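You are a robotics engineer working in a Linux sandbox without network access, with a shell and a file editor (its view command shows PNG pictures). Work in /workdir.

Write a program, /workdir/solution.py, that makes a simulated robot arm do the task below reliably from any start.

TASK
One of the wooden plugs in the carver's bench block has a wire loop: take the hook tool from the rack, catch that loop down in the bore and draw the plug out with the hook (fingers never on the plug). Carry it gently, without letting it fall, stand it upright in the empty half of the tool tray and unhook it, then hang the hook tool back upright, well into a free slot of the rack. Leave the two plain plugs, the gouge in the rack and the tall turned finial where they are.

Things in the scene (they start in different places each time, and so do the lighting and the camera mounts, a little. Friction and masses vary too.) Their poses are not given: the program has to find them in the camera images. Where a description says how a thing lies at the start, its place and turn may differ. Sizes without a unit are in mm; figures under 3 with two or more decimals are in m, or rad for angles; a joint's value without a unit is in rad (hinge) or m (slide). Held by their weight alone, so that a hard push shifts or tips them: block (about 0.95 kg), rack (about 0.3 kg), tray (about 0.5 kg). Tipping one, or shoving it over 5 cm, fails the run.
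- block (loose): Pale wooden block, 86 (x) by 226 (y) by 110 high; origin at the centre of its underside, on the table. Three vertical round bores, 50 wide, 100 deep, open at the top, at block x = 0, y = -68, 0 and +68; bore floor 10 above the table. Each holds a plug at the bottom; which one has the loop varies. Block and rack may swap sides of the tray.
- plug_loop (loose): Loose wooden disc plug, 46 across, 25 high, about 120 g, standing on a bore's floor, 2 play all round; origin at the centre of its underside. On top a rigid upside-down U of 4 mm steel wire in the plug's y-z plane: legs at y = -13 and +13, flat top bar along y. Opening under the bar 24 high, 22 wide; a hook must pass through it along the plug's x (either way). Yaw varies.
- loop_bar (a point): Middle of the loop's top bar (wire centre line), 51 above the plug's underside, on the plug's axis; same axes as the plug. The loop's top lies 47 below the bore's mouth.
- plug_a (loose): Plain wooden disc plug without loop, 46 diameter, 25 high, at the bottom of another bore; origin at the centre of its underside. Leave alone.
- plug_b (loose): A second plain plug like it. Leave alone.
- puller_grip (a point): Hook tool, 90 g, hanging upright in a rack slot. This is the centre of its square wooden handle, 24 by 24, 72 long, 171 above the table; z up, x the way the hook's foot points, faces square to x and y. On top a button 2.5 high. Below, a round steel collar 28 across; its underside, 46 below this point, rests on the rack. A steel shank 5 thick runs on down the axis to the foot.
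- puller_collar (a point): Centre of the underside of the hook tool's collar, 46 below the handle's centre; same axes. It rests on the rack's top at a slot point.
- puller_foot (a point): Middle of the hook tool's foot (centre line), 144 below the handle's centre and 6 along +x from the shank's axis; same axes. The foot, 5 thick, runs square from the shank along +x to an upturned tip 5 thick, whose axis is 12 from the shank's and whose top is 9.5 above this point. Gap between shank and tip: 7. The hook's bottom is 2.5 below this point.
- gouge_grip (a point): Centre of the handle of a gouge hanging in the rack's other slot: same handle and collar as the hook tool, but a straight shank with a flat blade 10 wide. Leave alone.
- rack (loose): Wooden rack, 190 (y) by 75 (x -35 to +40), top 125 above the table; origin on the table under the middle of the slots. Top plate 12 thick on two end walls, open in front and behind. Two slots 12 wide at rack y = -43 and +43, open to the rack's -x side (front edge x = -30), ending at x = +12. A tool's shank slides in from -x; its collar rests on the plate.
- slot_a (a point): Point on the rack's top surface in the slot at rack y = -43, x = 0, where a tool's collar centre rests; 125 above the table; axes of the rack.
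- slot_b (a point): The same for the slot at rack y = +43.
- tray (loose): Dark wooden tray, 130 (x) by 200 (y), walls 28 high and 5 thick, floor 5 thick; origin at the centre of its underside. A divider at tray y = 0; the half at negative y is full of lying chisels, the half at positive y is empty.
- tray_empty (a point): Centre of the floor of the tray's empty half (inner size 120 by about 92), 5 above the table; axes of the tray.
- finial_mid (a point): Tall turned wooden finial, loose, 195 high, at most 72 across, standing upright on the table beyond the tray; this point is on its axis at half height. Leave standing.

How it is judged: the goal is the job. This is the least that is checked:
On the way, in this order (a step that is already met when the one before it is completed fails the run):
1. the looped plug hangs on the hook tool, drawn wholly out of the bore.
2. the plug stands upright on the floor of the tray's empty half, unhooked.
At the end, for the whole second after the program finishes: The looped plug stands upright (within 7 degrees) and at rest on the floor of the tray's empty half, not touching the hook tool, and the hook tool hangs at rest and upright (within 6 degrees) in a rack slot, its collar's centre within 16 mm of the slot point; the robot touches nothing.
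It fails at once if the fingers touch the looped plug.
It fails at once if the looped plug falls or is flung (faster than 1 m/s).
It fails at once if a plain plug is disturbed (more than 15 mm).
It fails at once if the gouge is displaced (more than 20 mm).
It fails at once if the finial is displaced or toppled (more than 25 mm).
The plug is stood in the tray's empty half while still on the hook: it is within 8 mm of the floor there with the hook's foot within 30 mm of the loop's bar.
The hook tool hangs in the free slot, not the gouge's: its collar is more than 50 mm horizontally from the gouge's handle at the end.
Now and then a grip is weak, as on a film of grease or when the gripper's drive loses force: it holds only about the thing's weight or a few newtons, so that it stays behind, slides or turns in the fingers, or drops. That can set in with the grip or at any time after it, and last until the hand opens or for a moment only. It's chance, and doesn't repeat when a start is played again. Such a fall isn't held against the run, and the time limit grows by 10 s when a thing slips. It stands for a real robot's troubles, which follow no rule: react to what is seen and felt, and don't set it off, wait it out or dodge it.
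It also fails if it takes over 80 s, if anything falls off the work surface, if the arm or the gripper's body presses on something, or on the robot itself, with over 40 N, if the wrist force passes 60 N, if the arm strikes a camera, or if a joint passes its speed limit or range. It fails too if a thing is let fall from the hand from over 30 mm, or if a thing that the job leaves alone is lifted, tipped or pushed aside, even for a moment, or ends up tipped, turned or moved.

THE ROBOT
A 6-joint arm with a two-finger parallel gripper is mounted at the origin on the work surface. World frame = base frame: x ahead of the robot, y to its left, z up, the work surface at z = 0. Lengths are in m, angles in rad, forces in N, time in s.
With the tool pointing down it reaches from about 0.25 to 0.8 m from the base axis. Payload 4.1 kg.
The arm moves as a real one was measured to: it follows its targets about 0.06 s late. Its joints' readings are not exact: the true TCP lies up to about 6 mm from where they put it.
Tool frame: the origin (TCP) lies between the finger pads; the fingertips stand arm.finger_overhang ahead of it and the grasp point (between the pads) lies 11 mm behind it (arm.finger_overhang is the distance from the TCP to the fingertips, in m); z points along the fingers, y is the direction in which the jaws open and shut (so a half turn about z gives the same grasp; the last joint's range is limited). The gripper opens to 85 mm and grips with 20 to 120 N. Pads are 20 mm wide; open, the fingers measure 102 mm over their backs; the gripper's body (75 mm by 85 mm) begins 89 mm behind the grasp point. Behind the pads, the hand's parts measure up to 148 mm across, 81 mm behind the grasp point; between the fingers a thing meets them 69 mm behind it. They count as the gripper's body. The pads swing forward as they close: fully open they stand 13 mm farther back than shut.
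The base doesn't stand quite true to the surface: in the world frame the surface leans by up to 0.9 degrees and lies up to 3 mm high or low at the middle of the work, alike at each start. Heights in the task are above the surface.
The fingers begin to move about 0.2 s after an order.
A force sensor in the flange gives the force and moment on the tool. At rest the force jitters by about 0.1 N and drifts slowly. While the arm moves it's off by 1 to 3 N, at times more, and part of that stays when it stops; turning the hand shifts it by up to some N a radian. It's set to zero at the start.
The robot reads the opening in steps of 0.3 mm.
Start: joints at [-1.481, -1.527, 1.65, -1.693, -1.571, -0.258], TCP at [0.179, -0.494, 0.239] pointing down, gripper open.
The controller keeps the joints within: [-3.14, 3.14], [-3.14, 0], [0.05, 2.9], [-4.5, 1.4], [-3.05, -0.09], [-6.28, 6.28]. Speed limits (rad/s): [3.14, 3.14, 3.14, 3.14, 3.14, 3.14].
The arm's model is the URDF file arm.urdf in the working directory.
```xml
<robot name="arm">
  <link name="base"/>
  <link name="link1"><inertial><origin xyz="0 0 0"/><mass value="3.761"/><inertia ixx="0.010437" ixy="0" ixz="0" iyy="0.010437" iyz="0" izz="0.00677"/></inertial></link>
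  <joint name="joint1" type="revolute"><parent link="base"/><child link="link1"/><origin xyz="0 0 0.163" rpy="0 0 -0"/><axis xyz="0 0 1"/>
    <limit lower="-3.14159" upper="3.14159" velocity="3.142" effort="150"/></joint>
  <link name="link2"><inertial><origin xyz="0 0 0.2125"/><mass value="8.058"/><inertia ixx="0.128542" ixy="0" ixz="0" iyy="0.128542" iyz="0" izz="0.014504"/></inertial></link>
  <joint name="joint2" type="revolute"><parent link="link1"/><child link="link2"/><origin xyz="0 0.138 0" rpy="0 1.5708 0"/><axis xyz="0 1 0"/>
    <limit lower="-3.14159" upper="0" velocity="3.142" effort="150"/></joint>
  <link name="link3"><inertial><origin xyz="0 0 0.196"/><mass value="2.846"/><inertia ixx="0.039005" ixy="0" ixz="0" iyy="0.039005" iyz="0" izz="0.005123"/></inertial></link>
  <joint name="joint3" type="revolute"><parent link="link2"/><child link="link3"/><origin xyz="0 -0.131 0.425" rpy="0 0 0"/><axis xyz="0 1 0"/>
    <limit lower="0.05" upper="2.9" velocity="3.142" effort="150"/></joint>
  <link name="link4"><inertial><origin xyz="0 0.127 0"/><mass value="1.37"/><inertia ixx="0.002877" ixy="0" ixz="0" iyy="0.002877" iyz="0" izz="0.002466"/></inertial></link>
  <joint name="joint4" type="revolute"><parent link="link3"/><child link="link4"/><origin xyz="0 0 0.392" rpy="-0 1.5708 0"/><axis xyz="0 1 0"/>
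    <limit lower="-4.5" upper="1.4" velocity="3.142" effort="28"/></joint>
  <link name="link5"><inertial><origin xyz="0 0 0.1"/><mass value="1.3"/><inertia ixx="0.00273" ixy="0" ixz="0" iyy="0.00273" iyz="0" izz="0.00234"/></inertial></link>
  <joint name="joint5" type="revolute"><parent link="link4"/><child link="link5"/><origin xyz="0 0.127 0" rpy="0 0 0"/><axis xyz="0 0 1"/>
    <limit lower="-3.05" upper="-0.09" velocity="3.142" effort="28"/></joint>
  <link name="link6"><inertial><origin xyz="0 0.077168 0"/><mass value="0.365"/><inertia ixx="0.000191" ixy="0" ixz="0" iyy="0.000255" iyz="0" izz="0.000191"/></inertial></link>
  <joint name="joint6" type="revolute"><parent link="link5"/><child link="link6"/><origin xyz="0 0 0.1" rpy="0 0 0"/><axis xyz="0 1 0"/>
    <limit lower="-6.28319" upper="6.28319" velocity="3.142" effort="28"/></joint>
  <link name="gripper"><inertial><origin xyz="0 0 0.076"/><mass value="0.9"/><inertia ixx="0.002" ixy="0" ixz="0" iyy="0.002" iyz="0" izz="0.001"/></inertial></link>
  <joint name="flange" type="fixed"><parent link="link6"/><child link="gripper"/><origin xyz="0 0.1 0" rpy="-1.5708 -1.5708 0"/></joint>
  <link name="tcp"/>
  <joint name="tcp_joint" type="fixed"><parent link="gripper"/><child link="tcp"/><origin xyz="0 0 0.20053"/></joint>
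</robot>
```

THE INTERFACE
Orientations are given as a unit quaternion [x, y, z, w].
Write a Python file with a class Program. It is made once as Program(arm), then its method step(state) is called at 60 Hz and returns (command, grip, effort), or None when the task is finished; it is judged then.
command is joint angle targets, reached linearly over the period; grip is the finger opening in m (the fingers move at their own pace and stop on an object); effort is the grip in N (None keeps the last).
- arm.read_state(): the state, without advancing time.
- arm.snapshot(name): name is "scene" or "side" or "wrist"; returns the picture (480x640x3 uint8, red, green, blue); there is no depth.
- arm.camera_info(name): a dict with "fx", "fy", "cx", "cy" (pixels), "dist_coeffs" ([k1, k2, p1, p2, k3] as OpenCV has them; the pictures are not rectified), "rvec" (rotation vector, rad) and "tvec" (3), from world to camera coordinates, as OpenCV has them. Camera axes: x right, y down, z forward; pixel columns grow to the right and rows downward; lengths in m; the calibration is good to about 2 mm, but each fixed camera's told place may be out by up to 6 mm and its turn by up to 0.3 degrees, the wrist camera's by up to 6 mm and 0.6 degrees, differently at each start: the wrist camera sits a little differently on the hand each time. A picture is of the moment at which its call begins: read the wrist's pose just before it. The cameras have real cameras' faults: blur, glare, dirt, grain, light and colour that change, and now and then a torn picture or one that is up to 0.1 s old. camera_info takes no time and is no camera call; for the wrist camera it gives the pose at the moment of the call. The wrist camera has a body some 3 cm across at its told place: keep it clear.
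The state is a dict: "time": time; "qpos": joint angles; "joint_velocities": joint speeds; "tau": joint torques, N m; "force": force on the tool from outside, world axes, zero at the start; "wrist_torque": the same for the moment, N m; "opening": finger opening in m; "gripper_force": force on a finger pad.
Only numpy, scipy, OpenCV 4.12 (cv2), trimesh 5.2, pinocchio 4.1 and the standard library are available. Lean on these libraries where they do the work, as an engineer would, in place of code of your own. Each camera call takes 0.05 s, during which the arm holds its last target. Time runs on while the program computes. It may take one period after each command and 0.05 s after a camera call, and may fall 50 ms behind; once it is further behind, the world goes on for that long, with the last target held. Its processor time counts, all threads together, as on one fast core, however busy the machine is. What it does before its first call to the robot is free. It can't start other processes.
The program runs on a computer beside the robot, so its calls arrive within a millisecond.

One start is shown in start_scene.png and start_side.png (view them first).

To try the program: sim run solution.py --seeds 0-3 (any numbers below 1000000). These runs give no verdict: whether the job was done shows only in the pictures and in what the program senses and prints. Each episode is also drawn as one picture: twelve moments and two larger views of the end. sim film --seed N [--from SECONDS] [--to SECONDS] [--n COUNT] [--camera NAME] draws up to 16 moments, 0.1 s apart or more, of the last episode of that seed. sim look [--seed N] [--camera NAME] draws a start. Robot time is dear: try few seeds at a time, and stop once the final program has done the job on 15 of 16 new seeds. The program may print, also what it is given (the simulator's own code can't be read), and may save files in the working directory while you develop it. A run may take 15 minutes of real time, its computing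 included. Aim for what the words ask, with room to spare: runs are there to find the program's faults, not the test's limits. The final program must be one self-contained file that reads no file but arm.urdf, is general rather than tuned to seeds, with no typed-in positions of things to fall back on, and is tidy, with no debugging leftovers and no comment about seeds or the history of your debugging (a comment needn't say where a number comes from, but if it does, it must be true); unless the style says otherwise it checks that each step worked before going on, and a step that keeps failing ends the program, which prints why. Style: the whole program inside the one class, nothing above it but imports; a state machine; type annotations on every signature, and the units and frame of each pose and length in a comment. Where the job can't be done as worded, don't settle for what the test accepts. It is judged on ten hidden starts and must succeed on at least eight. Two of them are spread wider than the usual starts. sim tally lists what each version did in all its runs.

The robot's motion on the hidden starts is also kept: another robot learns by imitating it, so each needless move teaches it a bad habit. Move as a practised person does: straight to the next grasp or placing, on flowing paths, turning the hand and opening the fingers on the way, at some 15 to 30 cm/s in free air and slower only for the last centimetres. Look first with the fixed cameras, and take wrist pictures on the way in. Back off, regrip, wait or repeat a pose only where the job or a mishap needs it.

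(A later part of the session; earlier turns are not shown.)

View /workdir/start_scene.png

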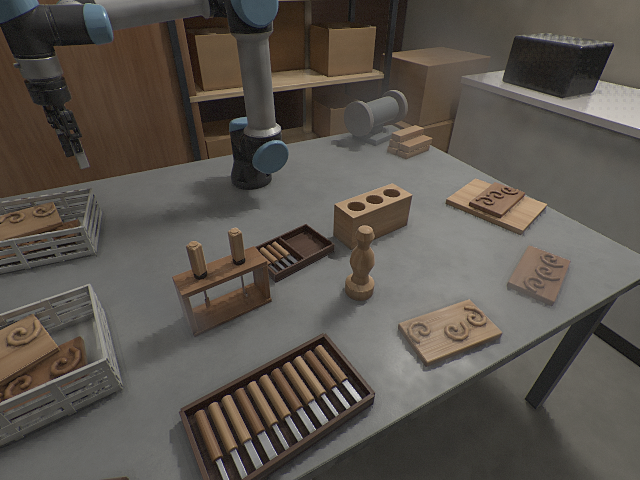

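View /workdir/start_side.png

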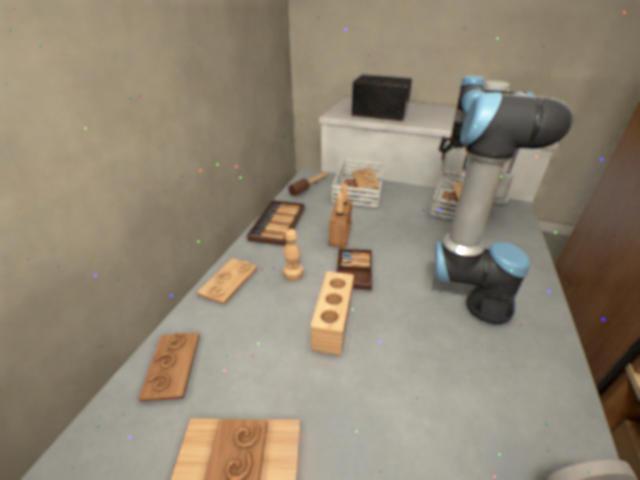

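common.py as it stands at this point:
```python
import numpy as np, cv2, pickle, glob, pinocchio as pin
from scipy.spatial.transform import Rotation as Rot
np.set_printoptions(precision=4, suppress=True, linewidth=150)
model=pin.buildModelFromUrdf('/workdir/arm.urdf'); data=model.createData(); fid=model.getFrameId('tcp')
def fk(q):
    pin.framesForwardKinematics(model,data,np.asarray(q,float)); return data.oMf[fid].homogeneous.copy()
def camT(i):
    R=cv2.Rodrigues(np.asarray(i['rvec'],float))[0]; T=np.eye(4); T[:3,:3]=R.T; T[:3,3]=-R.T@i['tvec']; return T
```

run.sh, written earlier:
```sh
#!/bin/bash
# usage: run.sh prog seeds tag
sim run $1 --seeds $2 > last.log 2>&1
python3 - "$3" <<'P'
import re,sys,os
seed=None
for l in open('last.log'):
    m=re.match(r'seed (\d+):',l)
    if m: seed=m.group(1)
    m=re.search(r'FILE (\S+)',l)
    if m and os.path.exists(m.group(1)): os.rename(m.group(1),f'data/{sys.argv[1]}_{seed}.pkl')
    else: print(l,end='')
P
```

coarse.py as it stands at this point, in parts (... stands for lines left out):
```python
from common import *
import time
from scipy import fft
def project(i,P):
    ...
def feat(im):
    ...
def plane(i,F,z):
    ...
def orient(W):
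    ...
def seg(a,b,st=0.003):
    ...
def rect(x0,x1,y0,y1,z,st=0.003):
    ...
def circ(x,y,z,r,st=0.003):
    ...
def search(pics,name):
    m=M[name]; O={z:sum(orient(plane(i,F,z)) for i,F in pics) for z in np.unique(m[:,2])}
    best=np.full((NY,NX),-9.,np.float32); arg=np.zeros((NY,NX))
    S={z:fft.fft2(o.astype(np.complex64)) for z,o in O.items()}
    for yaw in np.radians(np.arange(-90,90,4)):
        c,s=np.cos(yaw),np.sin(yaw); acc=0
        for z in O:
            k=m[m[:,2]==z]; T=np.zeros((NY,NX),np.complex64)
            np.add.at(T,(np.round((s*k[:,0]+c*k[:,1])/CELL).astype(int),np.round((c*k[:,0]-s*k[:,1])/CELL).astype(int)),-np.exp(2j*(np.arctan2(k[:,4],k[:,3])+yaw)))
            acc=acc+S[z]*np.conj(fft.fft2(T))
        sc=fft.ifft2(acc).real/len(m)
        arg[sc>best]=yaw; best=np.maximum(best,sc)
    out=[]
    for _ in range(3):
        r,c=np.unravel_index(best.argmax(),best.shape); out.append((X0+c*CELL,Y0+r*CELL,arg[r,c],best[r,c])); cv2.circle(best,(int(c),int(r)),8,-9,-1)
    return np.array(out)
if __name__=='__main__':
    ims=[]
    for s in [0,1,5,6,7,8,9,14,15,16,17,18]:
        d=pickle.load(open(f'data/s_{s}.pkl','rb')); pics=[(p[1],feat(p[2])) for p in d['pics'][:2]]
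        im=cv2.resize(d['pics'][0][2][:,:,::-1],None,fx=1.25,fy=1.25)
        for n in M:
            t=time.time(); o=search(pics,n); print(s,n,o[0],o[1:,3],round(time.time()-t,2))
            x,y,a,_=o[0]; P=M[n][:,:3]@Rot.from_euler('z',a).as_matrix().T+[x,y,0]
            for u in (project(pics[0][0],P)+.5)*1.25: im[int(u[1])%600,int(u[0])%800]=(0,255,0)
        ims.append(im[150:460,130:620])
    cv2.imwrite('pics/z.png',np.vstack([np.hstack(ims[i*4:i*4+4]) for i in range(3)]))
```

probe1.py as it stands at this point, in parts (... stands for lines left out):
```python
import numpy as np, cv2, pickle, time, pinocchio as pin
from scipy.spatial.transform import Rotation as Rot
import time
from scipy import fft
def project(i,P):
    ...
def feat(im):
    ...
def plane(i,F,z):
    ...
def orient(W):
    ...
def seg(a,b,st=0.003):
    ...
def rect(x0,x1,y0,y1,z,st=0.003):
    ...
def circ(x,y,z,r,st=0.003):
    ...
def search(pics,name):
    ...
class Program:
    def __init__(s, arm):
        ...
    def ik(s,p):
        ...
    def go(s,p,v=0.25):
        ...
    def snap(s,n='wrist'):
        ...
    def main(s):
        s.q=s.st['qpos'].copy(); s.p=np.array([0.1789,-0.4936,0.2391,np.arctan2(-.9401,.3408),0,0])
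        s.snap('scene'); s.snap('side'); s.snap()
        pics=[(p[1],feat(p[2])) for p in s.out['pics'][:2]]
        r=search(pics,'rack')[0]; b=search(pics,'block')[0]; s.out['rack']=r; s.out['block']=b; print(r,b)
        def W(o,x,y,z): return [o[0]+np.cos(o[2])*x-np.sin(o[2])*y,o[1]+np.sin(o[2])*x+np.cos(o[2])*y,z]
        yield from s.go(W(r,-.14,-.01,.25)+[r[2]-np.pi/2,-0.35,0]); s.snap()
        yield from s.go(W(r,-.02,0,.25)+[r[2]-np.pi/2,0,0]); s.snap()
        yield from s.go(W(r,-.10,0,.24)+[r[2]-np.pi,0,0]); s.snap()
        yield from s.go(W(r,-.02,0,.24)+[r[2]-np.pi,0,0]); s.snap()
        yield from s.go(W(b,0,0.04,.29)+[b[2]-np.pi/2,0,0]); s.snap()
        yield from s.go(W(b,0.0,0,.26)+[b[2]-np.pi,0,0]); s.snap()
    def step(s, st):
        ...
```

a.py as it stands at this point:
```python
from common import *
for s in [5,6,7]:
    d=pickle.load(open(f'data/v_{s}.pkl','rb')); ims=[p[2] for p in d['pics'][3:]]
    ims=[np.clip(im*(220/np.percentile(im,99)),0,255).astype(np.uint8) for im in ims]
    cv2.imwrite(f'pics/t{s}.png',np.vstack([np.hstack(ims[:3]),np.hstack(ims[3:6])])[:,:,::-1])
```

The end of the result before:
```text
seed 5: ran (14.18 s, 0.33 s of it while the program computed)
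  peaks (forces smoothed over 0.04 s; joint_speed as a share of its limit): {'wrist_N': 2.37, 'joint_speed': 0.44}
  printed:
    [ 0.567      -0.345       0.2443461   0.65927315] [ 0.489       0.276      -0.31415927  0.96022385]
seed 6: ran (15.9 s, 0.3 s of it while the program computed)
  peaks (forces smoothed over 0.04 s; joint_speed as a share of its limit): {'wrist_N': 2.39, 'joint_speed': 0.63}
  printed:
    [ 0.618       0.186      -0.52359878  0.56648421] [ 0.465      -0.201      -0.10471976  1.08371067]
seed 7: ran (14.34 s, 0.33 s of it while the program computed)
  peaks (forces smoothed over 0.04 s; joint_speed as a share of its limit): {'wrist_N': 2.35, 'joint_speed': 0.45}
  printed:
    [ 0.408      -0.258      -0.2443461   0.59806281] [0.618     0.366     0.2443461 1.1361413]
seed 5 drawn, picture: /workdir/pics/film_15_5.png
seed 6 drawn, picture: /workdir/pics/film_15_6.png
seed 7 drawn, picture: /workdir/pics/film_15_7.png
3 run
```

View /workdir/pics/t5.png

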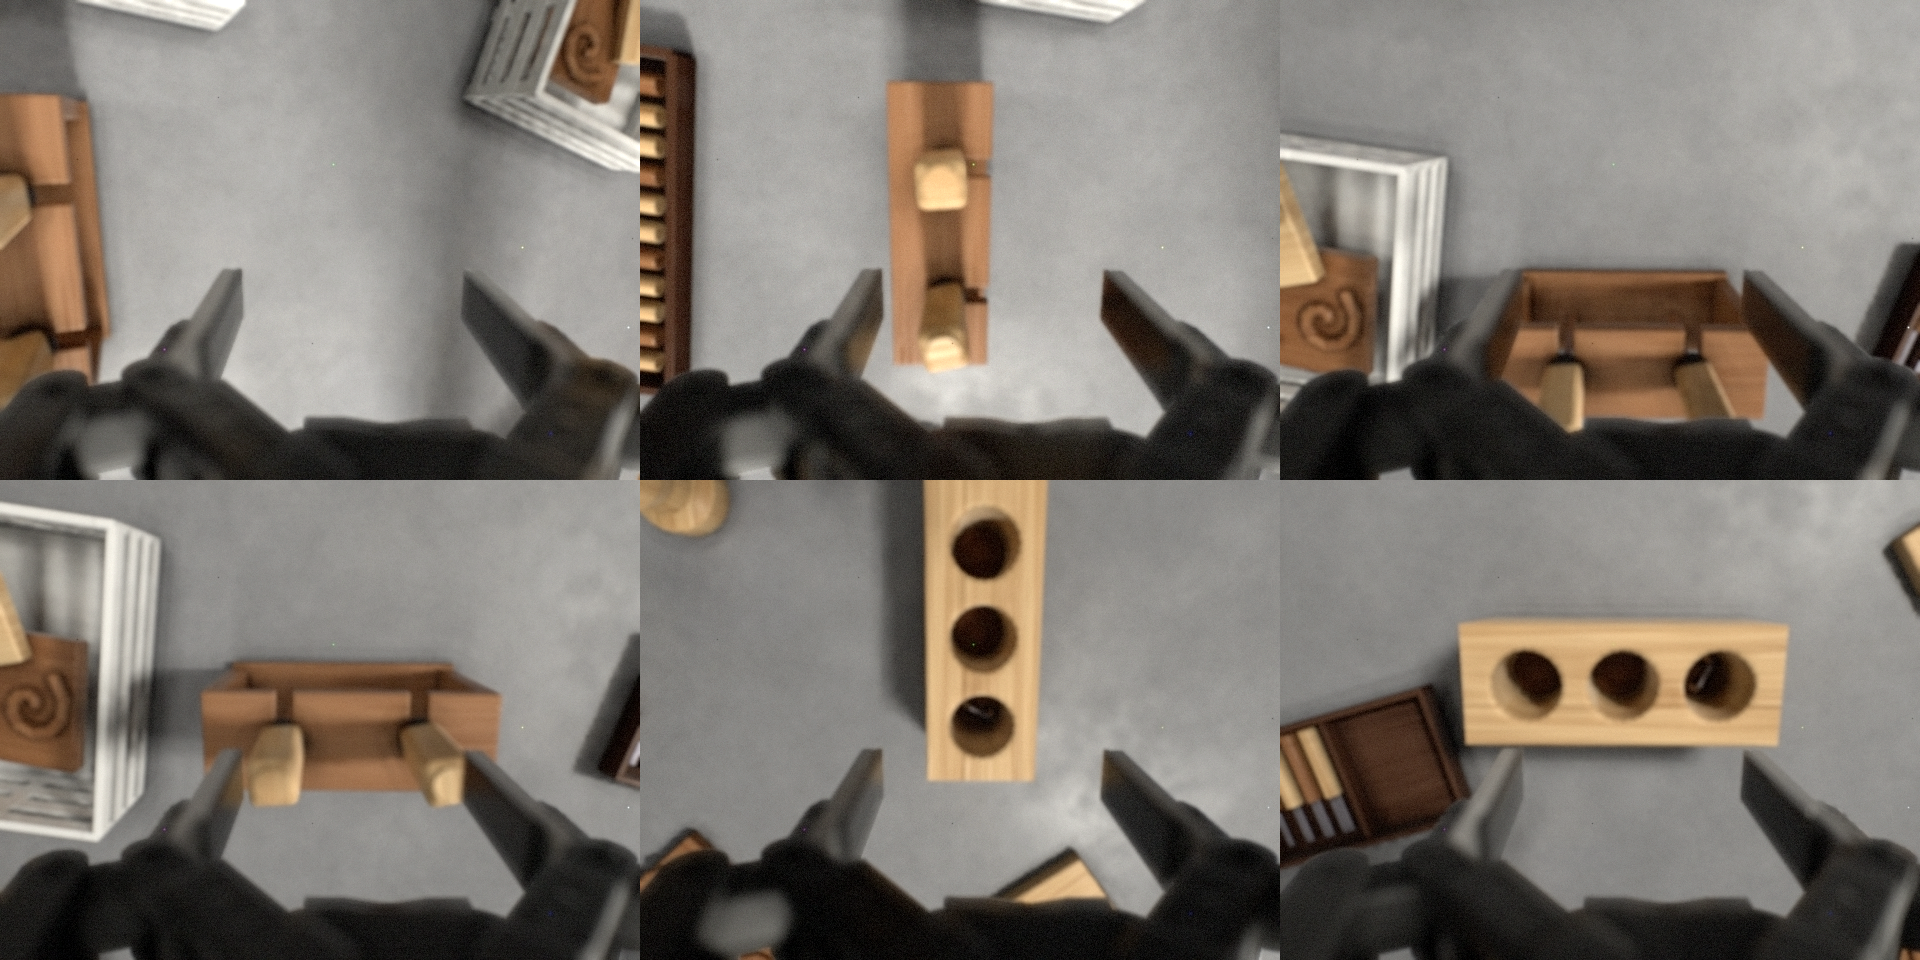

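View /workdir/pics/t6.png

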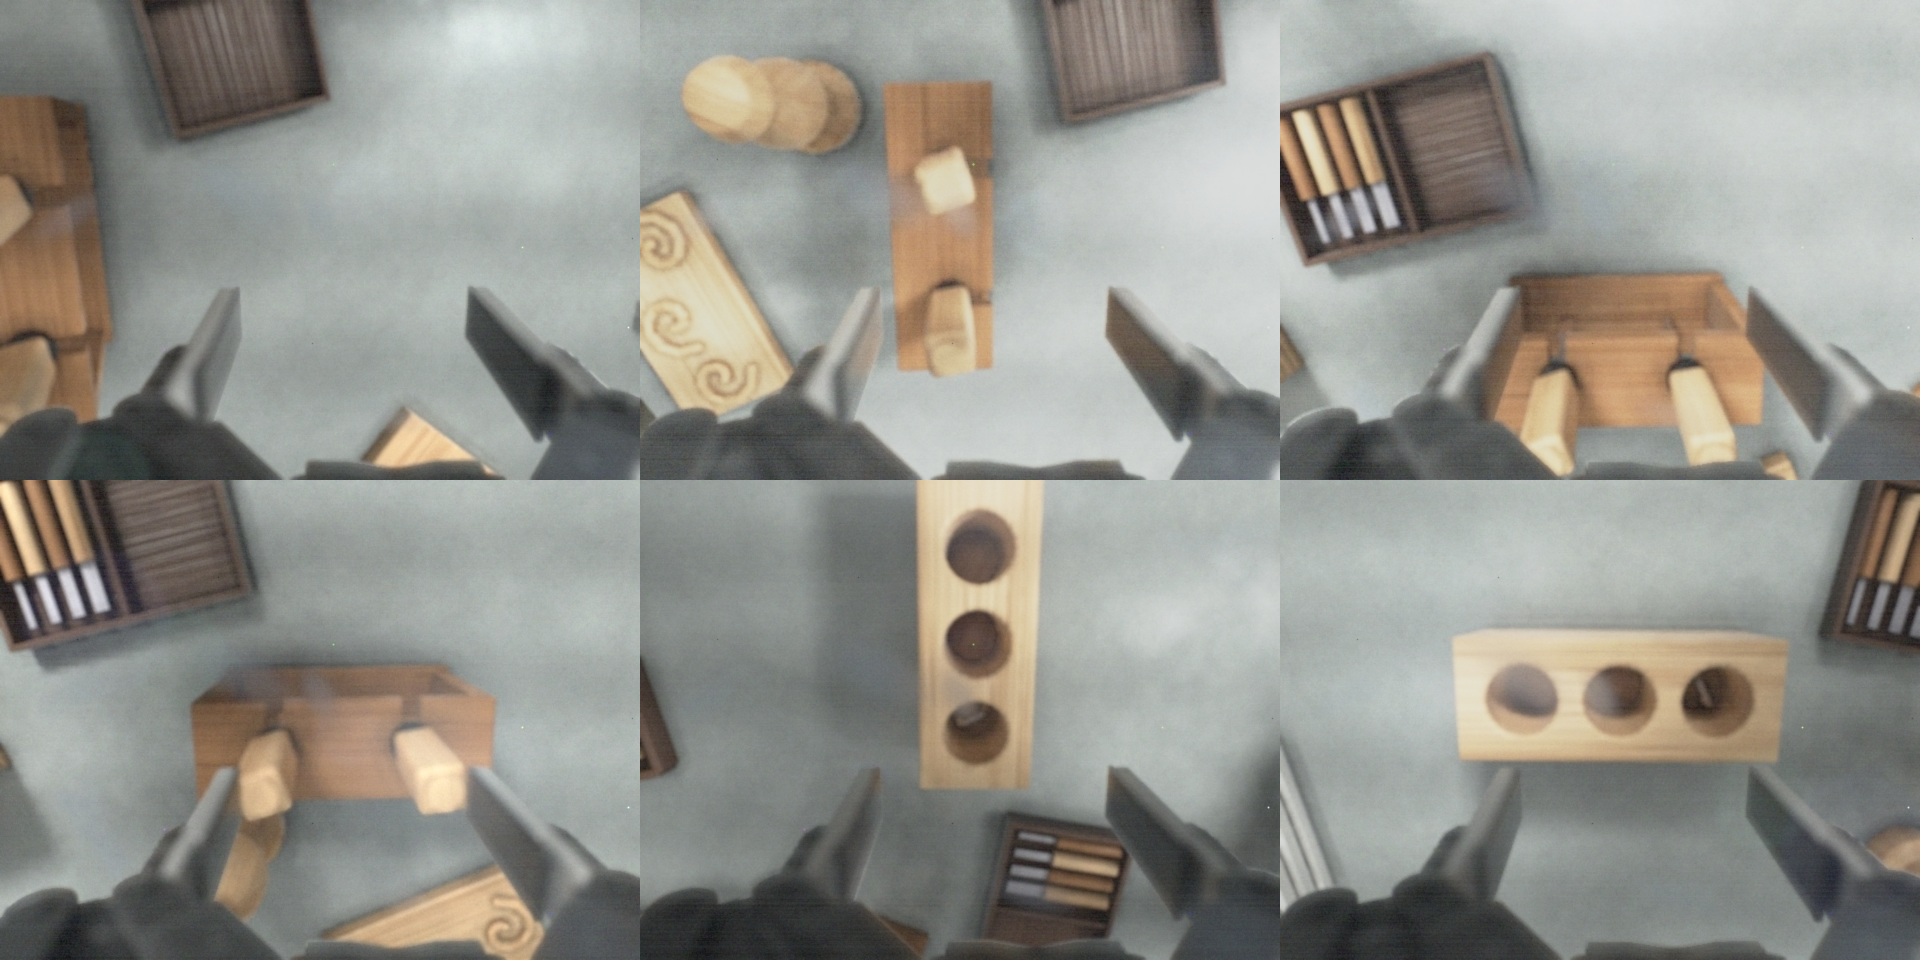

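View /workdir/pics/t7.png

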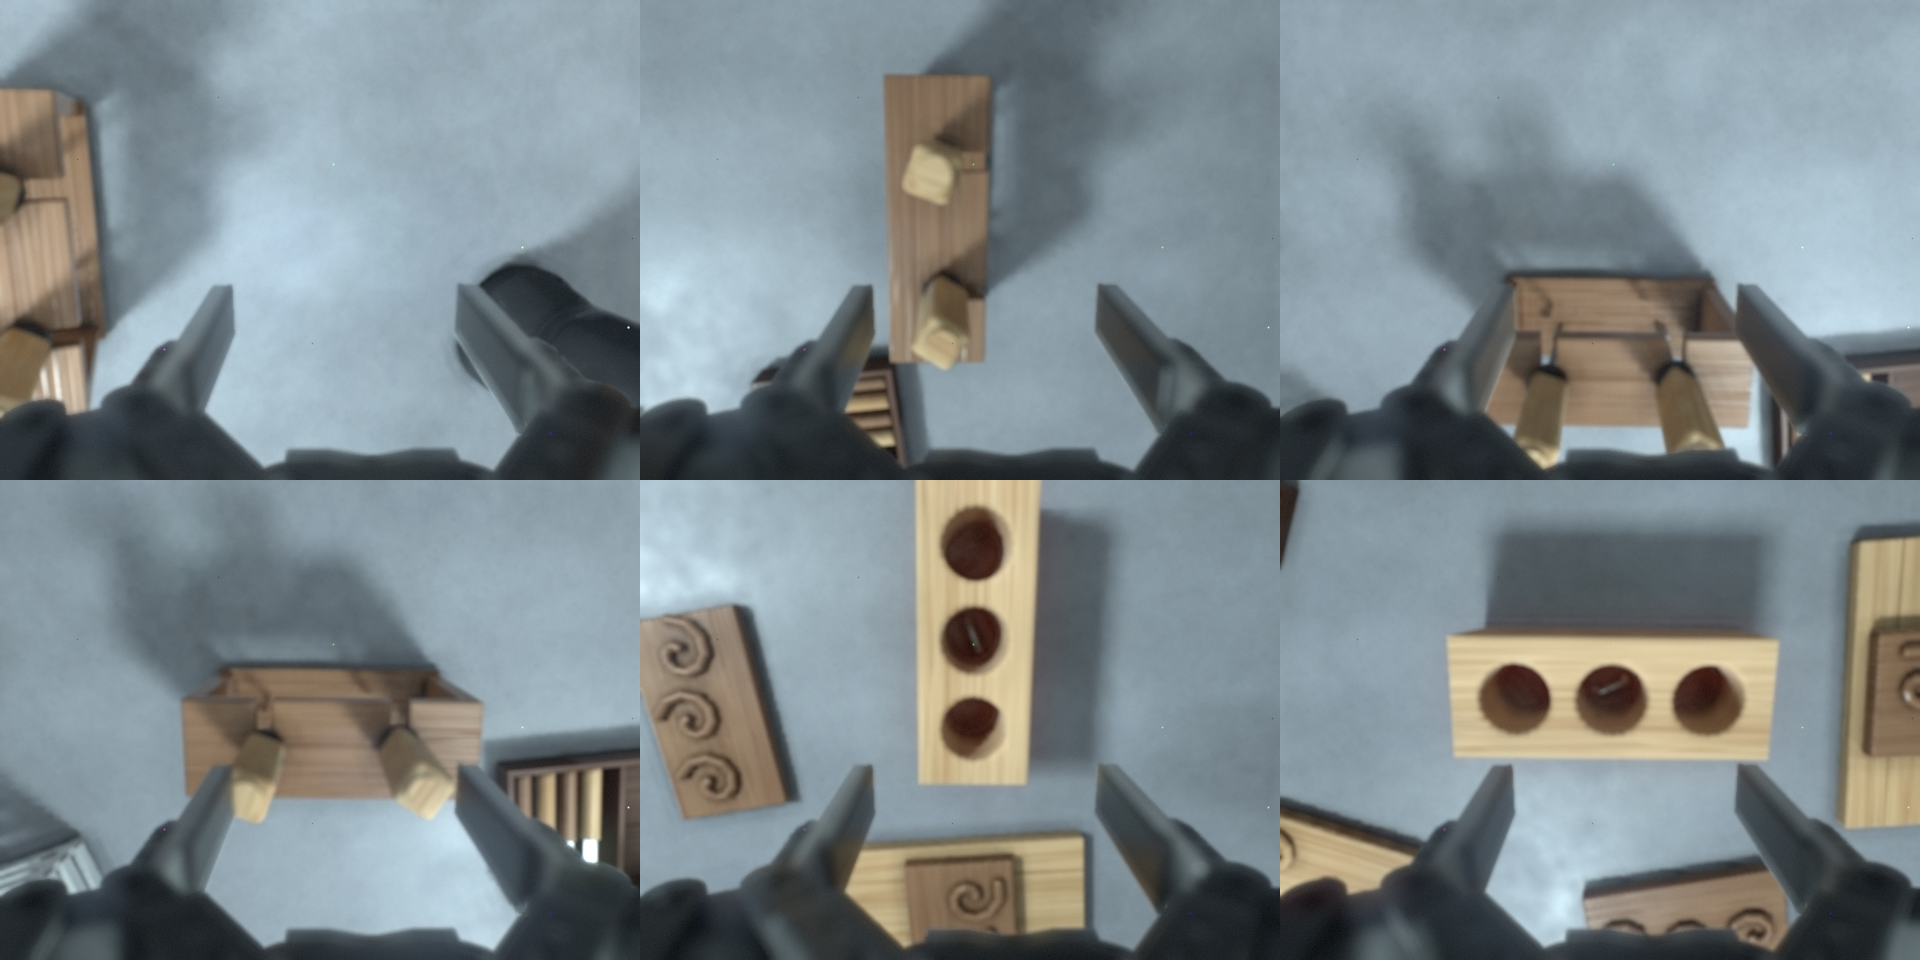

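```bash
cd /workdir; cat > a.py <<'E'
from coarse import *
ims=[]
for s in [0,1,5,6,7,8,9,14,15,16,17,18]:
    d=pickle.load(open(f'data/s_{s}.pkl','rb')); pics=[(p[1],feat(p[2])) for p in d['pics'][:2]]
    x,y,a,_=search(pics,'rack')[0]
    Y,Z=np.meshgrid(np.linspace(-.11,.11,440),np.linspace(.22,-.02,480))
    P=np.dstack([x-np.sin(a)*Y,y+np.cos(a)*Y,Z])
    im=(d['pics'][0][2].astype(np.float32)+d['pics'][3][2])/2
    w=cv2.remap(im,project(pics[0][0],P).astype(np.float32),None,cv2.INTER_CUBIC)
    ims.append(np.clip(w*230/np.percentile(w,99),0,255).astype(np.uint8)[:,:,::-1])
cv2.imwrite('pics/z.png',np.vstack([np.hstack(ims[i*4:i*4+4]) for i in range(3)]))
E
python3 a.py
python3 - <<'E'
s=open('probe1.py').read()
a=s.index("        yield from s.go(W(r,-.14"); b=s.index("    def step")
s=s[:a]+'''        yield from s.go(W(r,-.14,-.01,.23)+[r[2]-np.pi/2,0.55,0]); s.snap()
        yield from s.go(W(r,-.11,-.01,.17)+[r[2]-np.pi/2,0.8,0]); s.snap()
        yield from s.go(W(r,-.13,0,.20)+[r[2]-np.pi,0,0.45]); s.snap()
        yield from s.go(W(r,-.10,0,.16)+[r[2]-np.pi,0,0.7]); s.snap()
'''+s[b:]
open('probe2.py','w').write(s)
E
python3 -c "
from common import *
for y,a,b in [(-np.pi/2,.55,0),(-np.pi,0,.45)]:
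  print((Rot.from_euler('z',y).as_matrix()@np.diag([1,-1,-1.])@Rot.from_rotvec([a,b,0]).as_matrix())[:,2])"
```

View /workdir/pics/z.png

```text
[ 0.5227  0.     -0.8525]
[-0.435  -0.     -0.9004]
```

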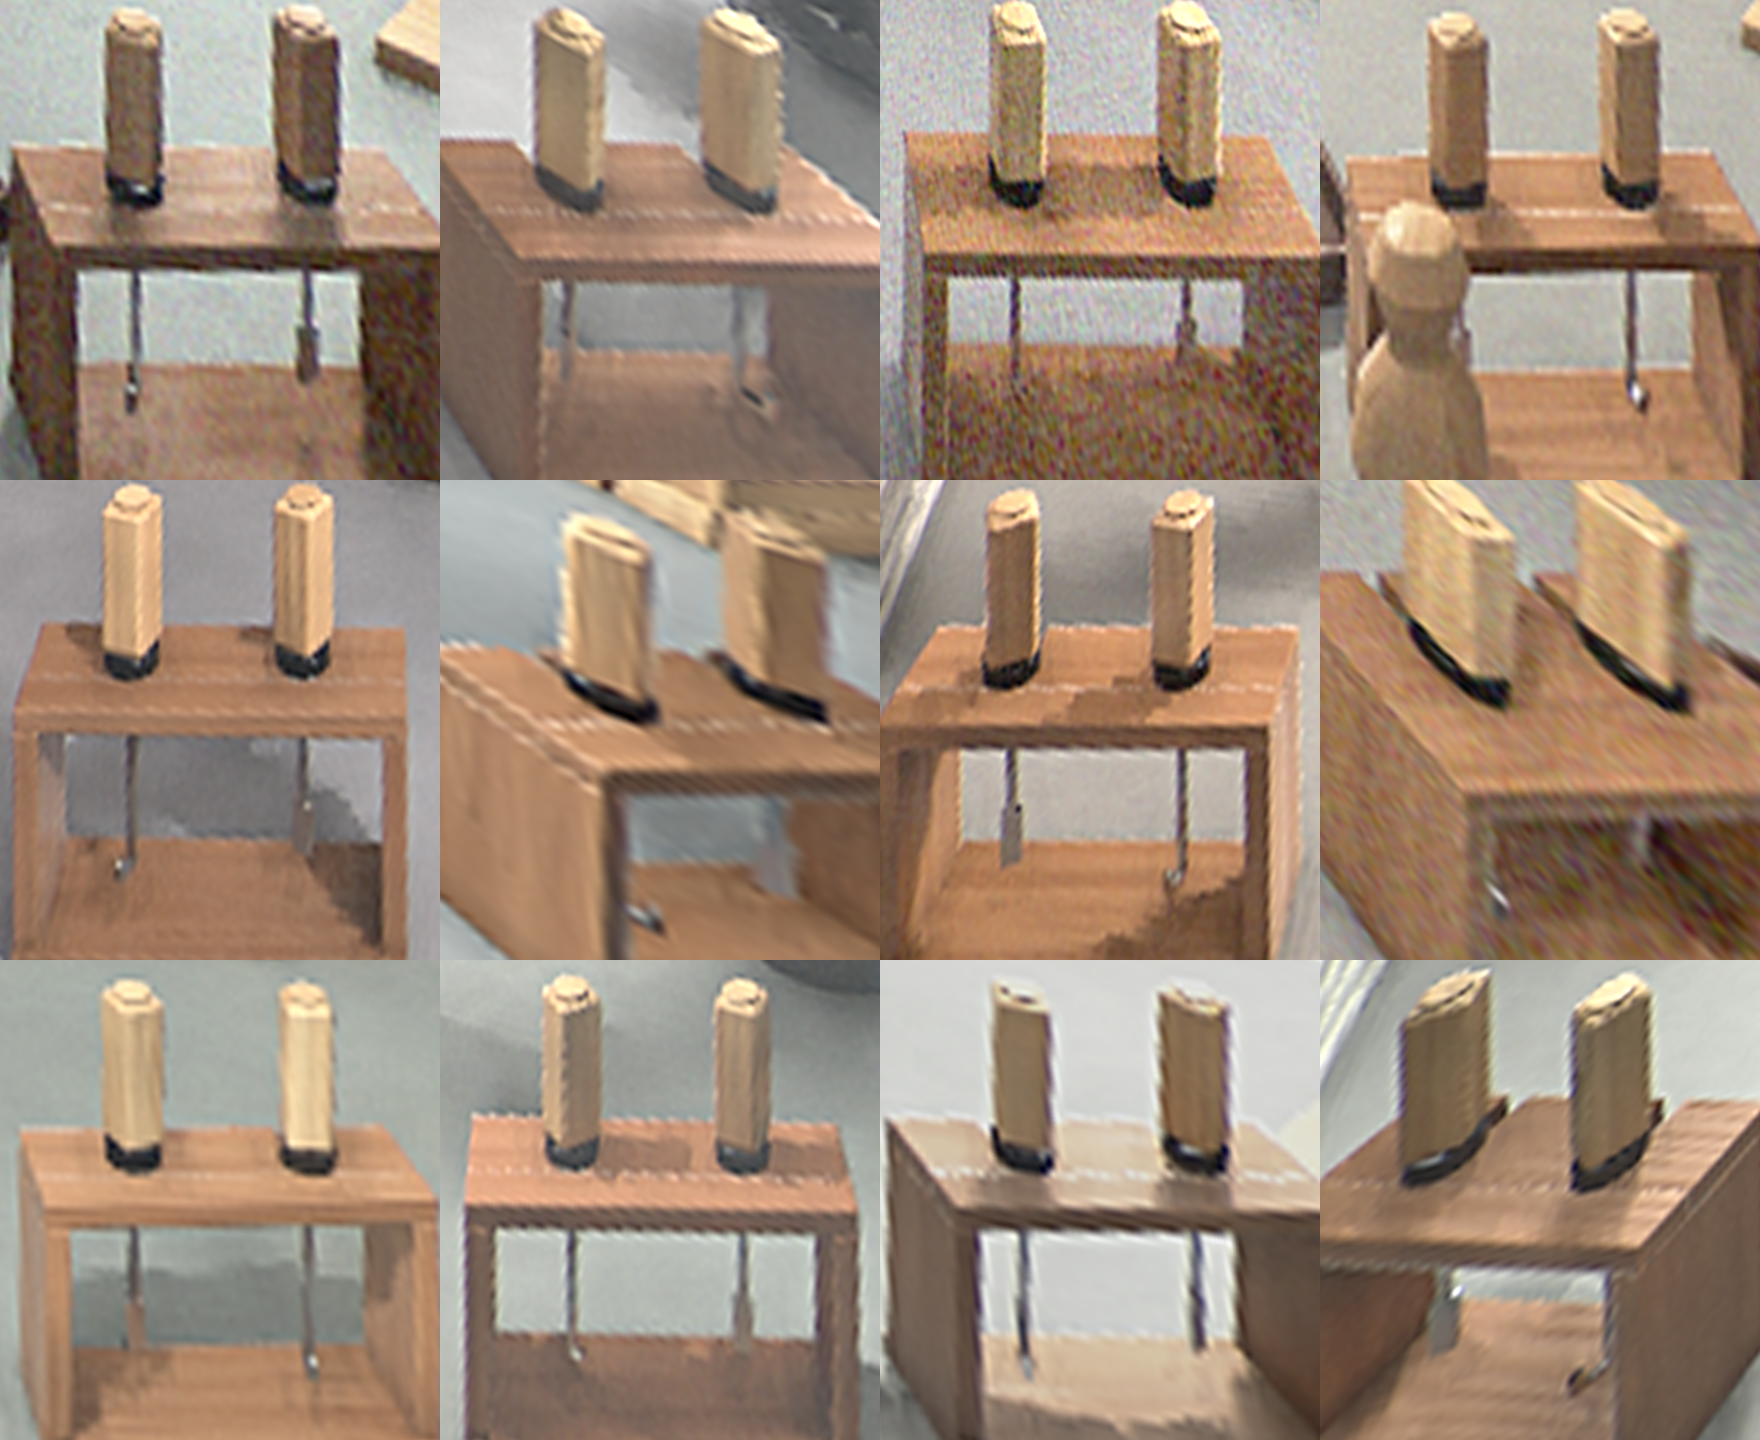

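```bash
cd /workdir; sed -i 's/0,0.45\])/0,-0.45])/; s/0,0.7\])/0,-0.7])/' probe2.py; ./run.sh probe2.py 5 w;./run.sh probe2.py 17 w; cat > a.py <<'E'
from common import *
R=[]
for s in [5,17]:
    d=pickle.load(open(f'data/w_{s}.pkl','rb')); ims=[p[2] for p in d['pics'][3:]]
    ims=[np.clip(im*(220/np.percentile(im,99)),0,255).astype(np.uint8) for im in ims]
    cv2.imwrite(f'pics/t{s}.png',cv2.resize(np.vstack([np.hstack(ims[:2]),np.hstack(ims[2:4])])[:,:,::-1],None,fx=1.4,fy=1.4))
E
python3 a.py
```

View /workdir/pics/t5.png

View /workdir/pics/t17.png

```text
seed 5: ran (7.26 s, 0.33 s of it while the program computed)
  peaks (forces smoothed over 0.04 s; joint_speed as a share of its limit): {'wrist_N': 3.54, 'joint_speed': 0.5}
  printed:
    [ 0.567      -0.345       0.2443461   0.65927315] [ 0.489       0.276      -0.31415927  0.96022385]
seed 5 drawn, picture: /workdir/pics/film_16_5.png
1 run
seed 17: ran (10.79 s, 0.26 s of it while the program computed)
  peaks (forces smoothed over 0.04 s; joint_speed as a share of its limit): {'wrist_N': 3.54, 'joint_speed': 0.74}
  printed:
    [ 0.558       0.324      -0.2443461   0.48307177] [ 0.573      -0.201       0.10471976  1.00890696]
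seed 17 drawn, picture: /workdir/pics/film_17_17.png
1 run
```

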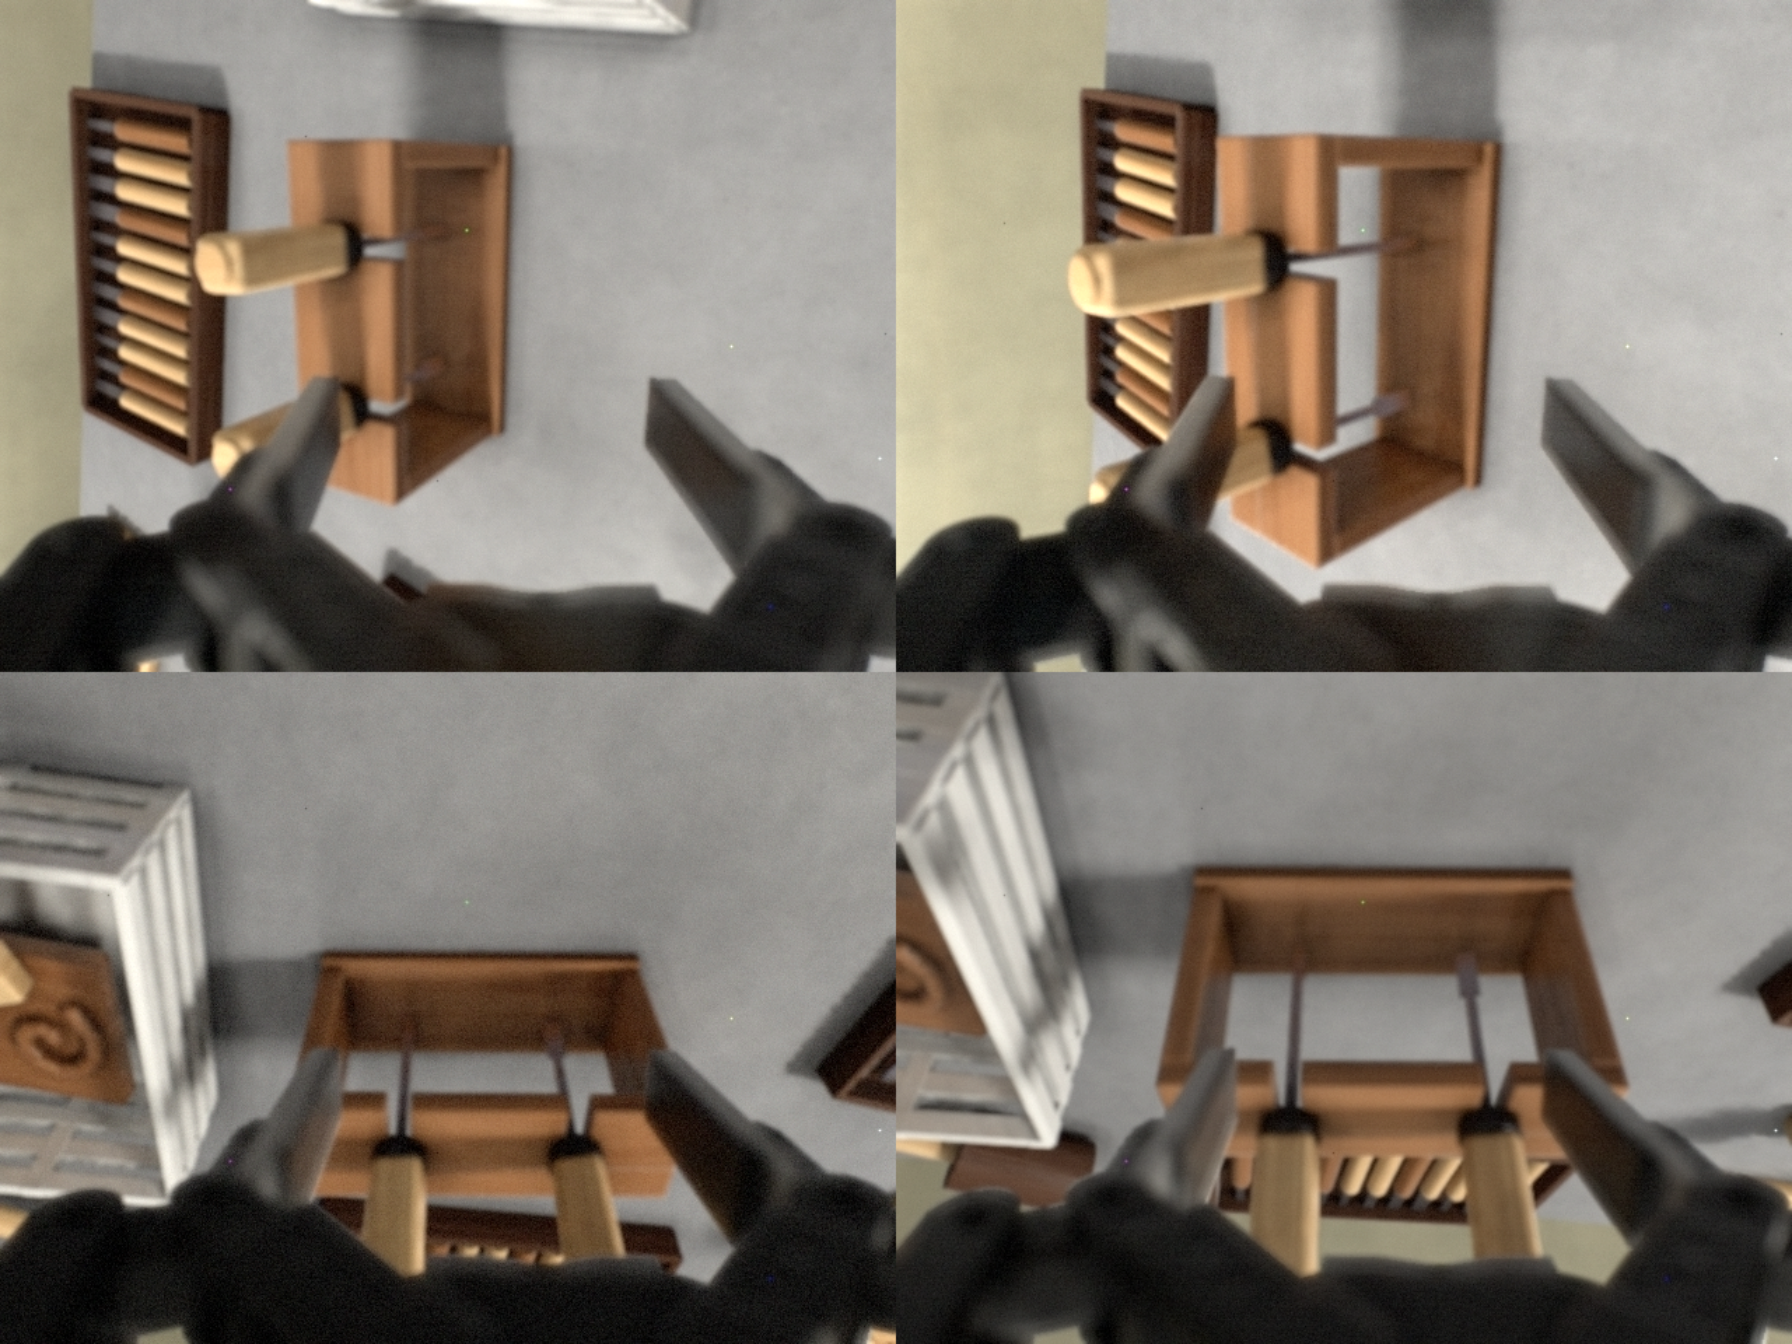

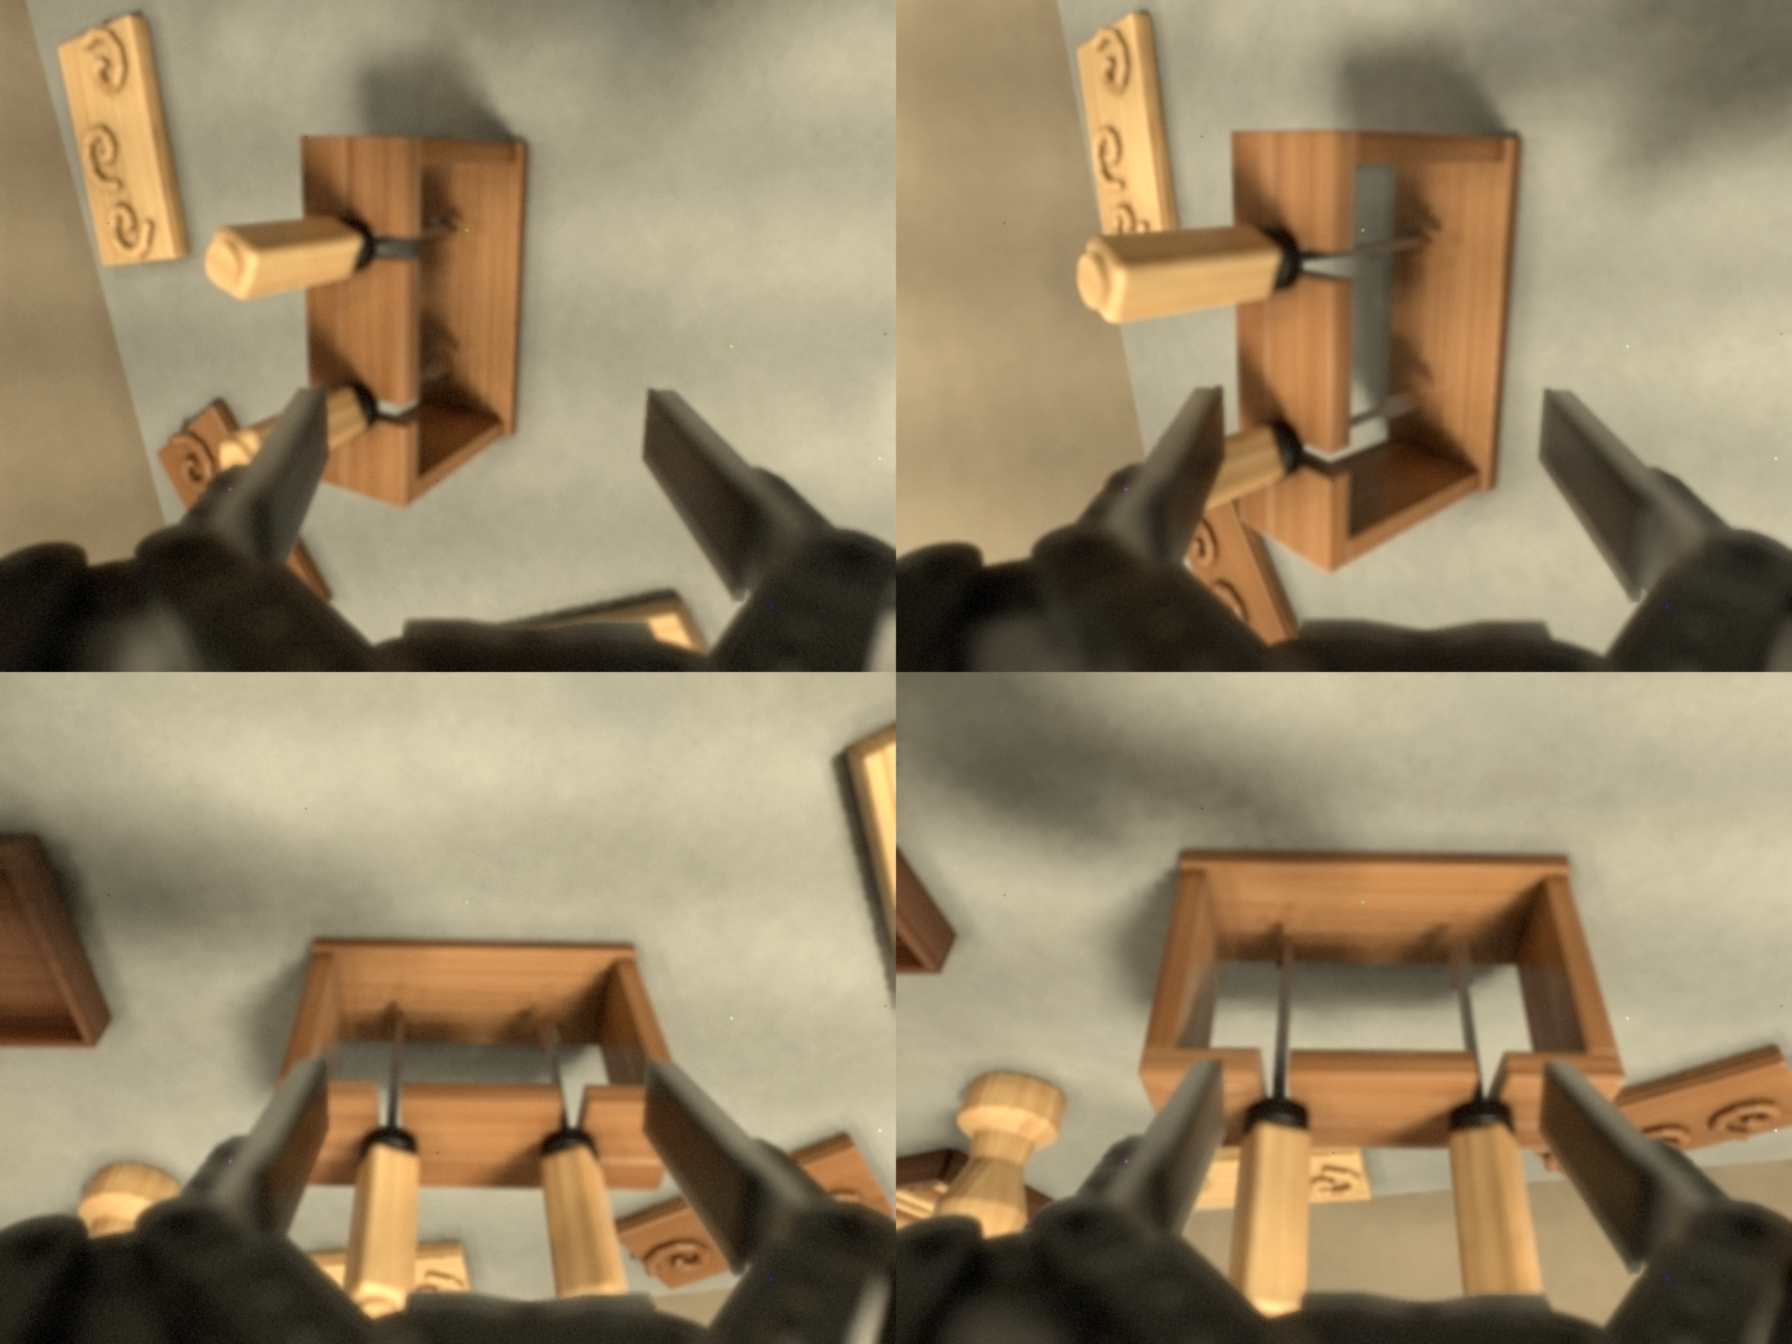

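```bash
cd /workdir; cat > a.py <<'E'
from coarse import *
ims=[]
for s in [0,6,14,16]:
    d=pickle.load(open(f'data/s_{s}.pkl','rb')); n,i,im=d['pics'][2]; T=fk(d['state']['qpos'])
    im=cv2.resize(np.clip(im*(240/np.percentile(im,99)),0,255).astype(np.uint8)[250:480,100:600,::-1],None,fx=1.9,fy=1.9,interpolation=cv2.INTER_CUBIC)
    for sg in (-1,1):
        for x in (-.01,.01):
            for y in (.0426,.0426+.007):
                u=(project(i,np.array([[x,sg*y,-.005],[x,sg*y,-.045]])@T[:3,:3].T+T[:3,3])-[100,250]+.5)*1.9
                cv2.line(im,tuple(u[0].astype(int)),tuple(u[1].astype(int)),(0,255,0),1)
    ims.append(im)
cv2.imwrite('pics/z.png',np.vstack([np.hstack(ims[:2]),np.hstack(ims[2:])]))
E
python3 a.py
```

View /workdir/pics/z.png

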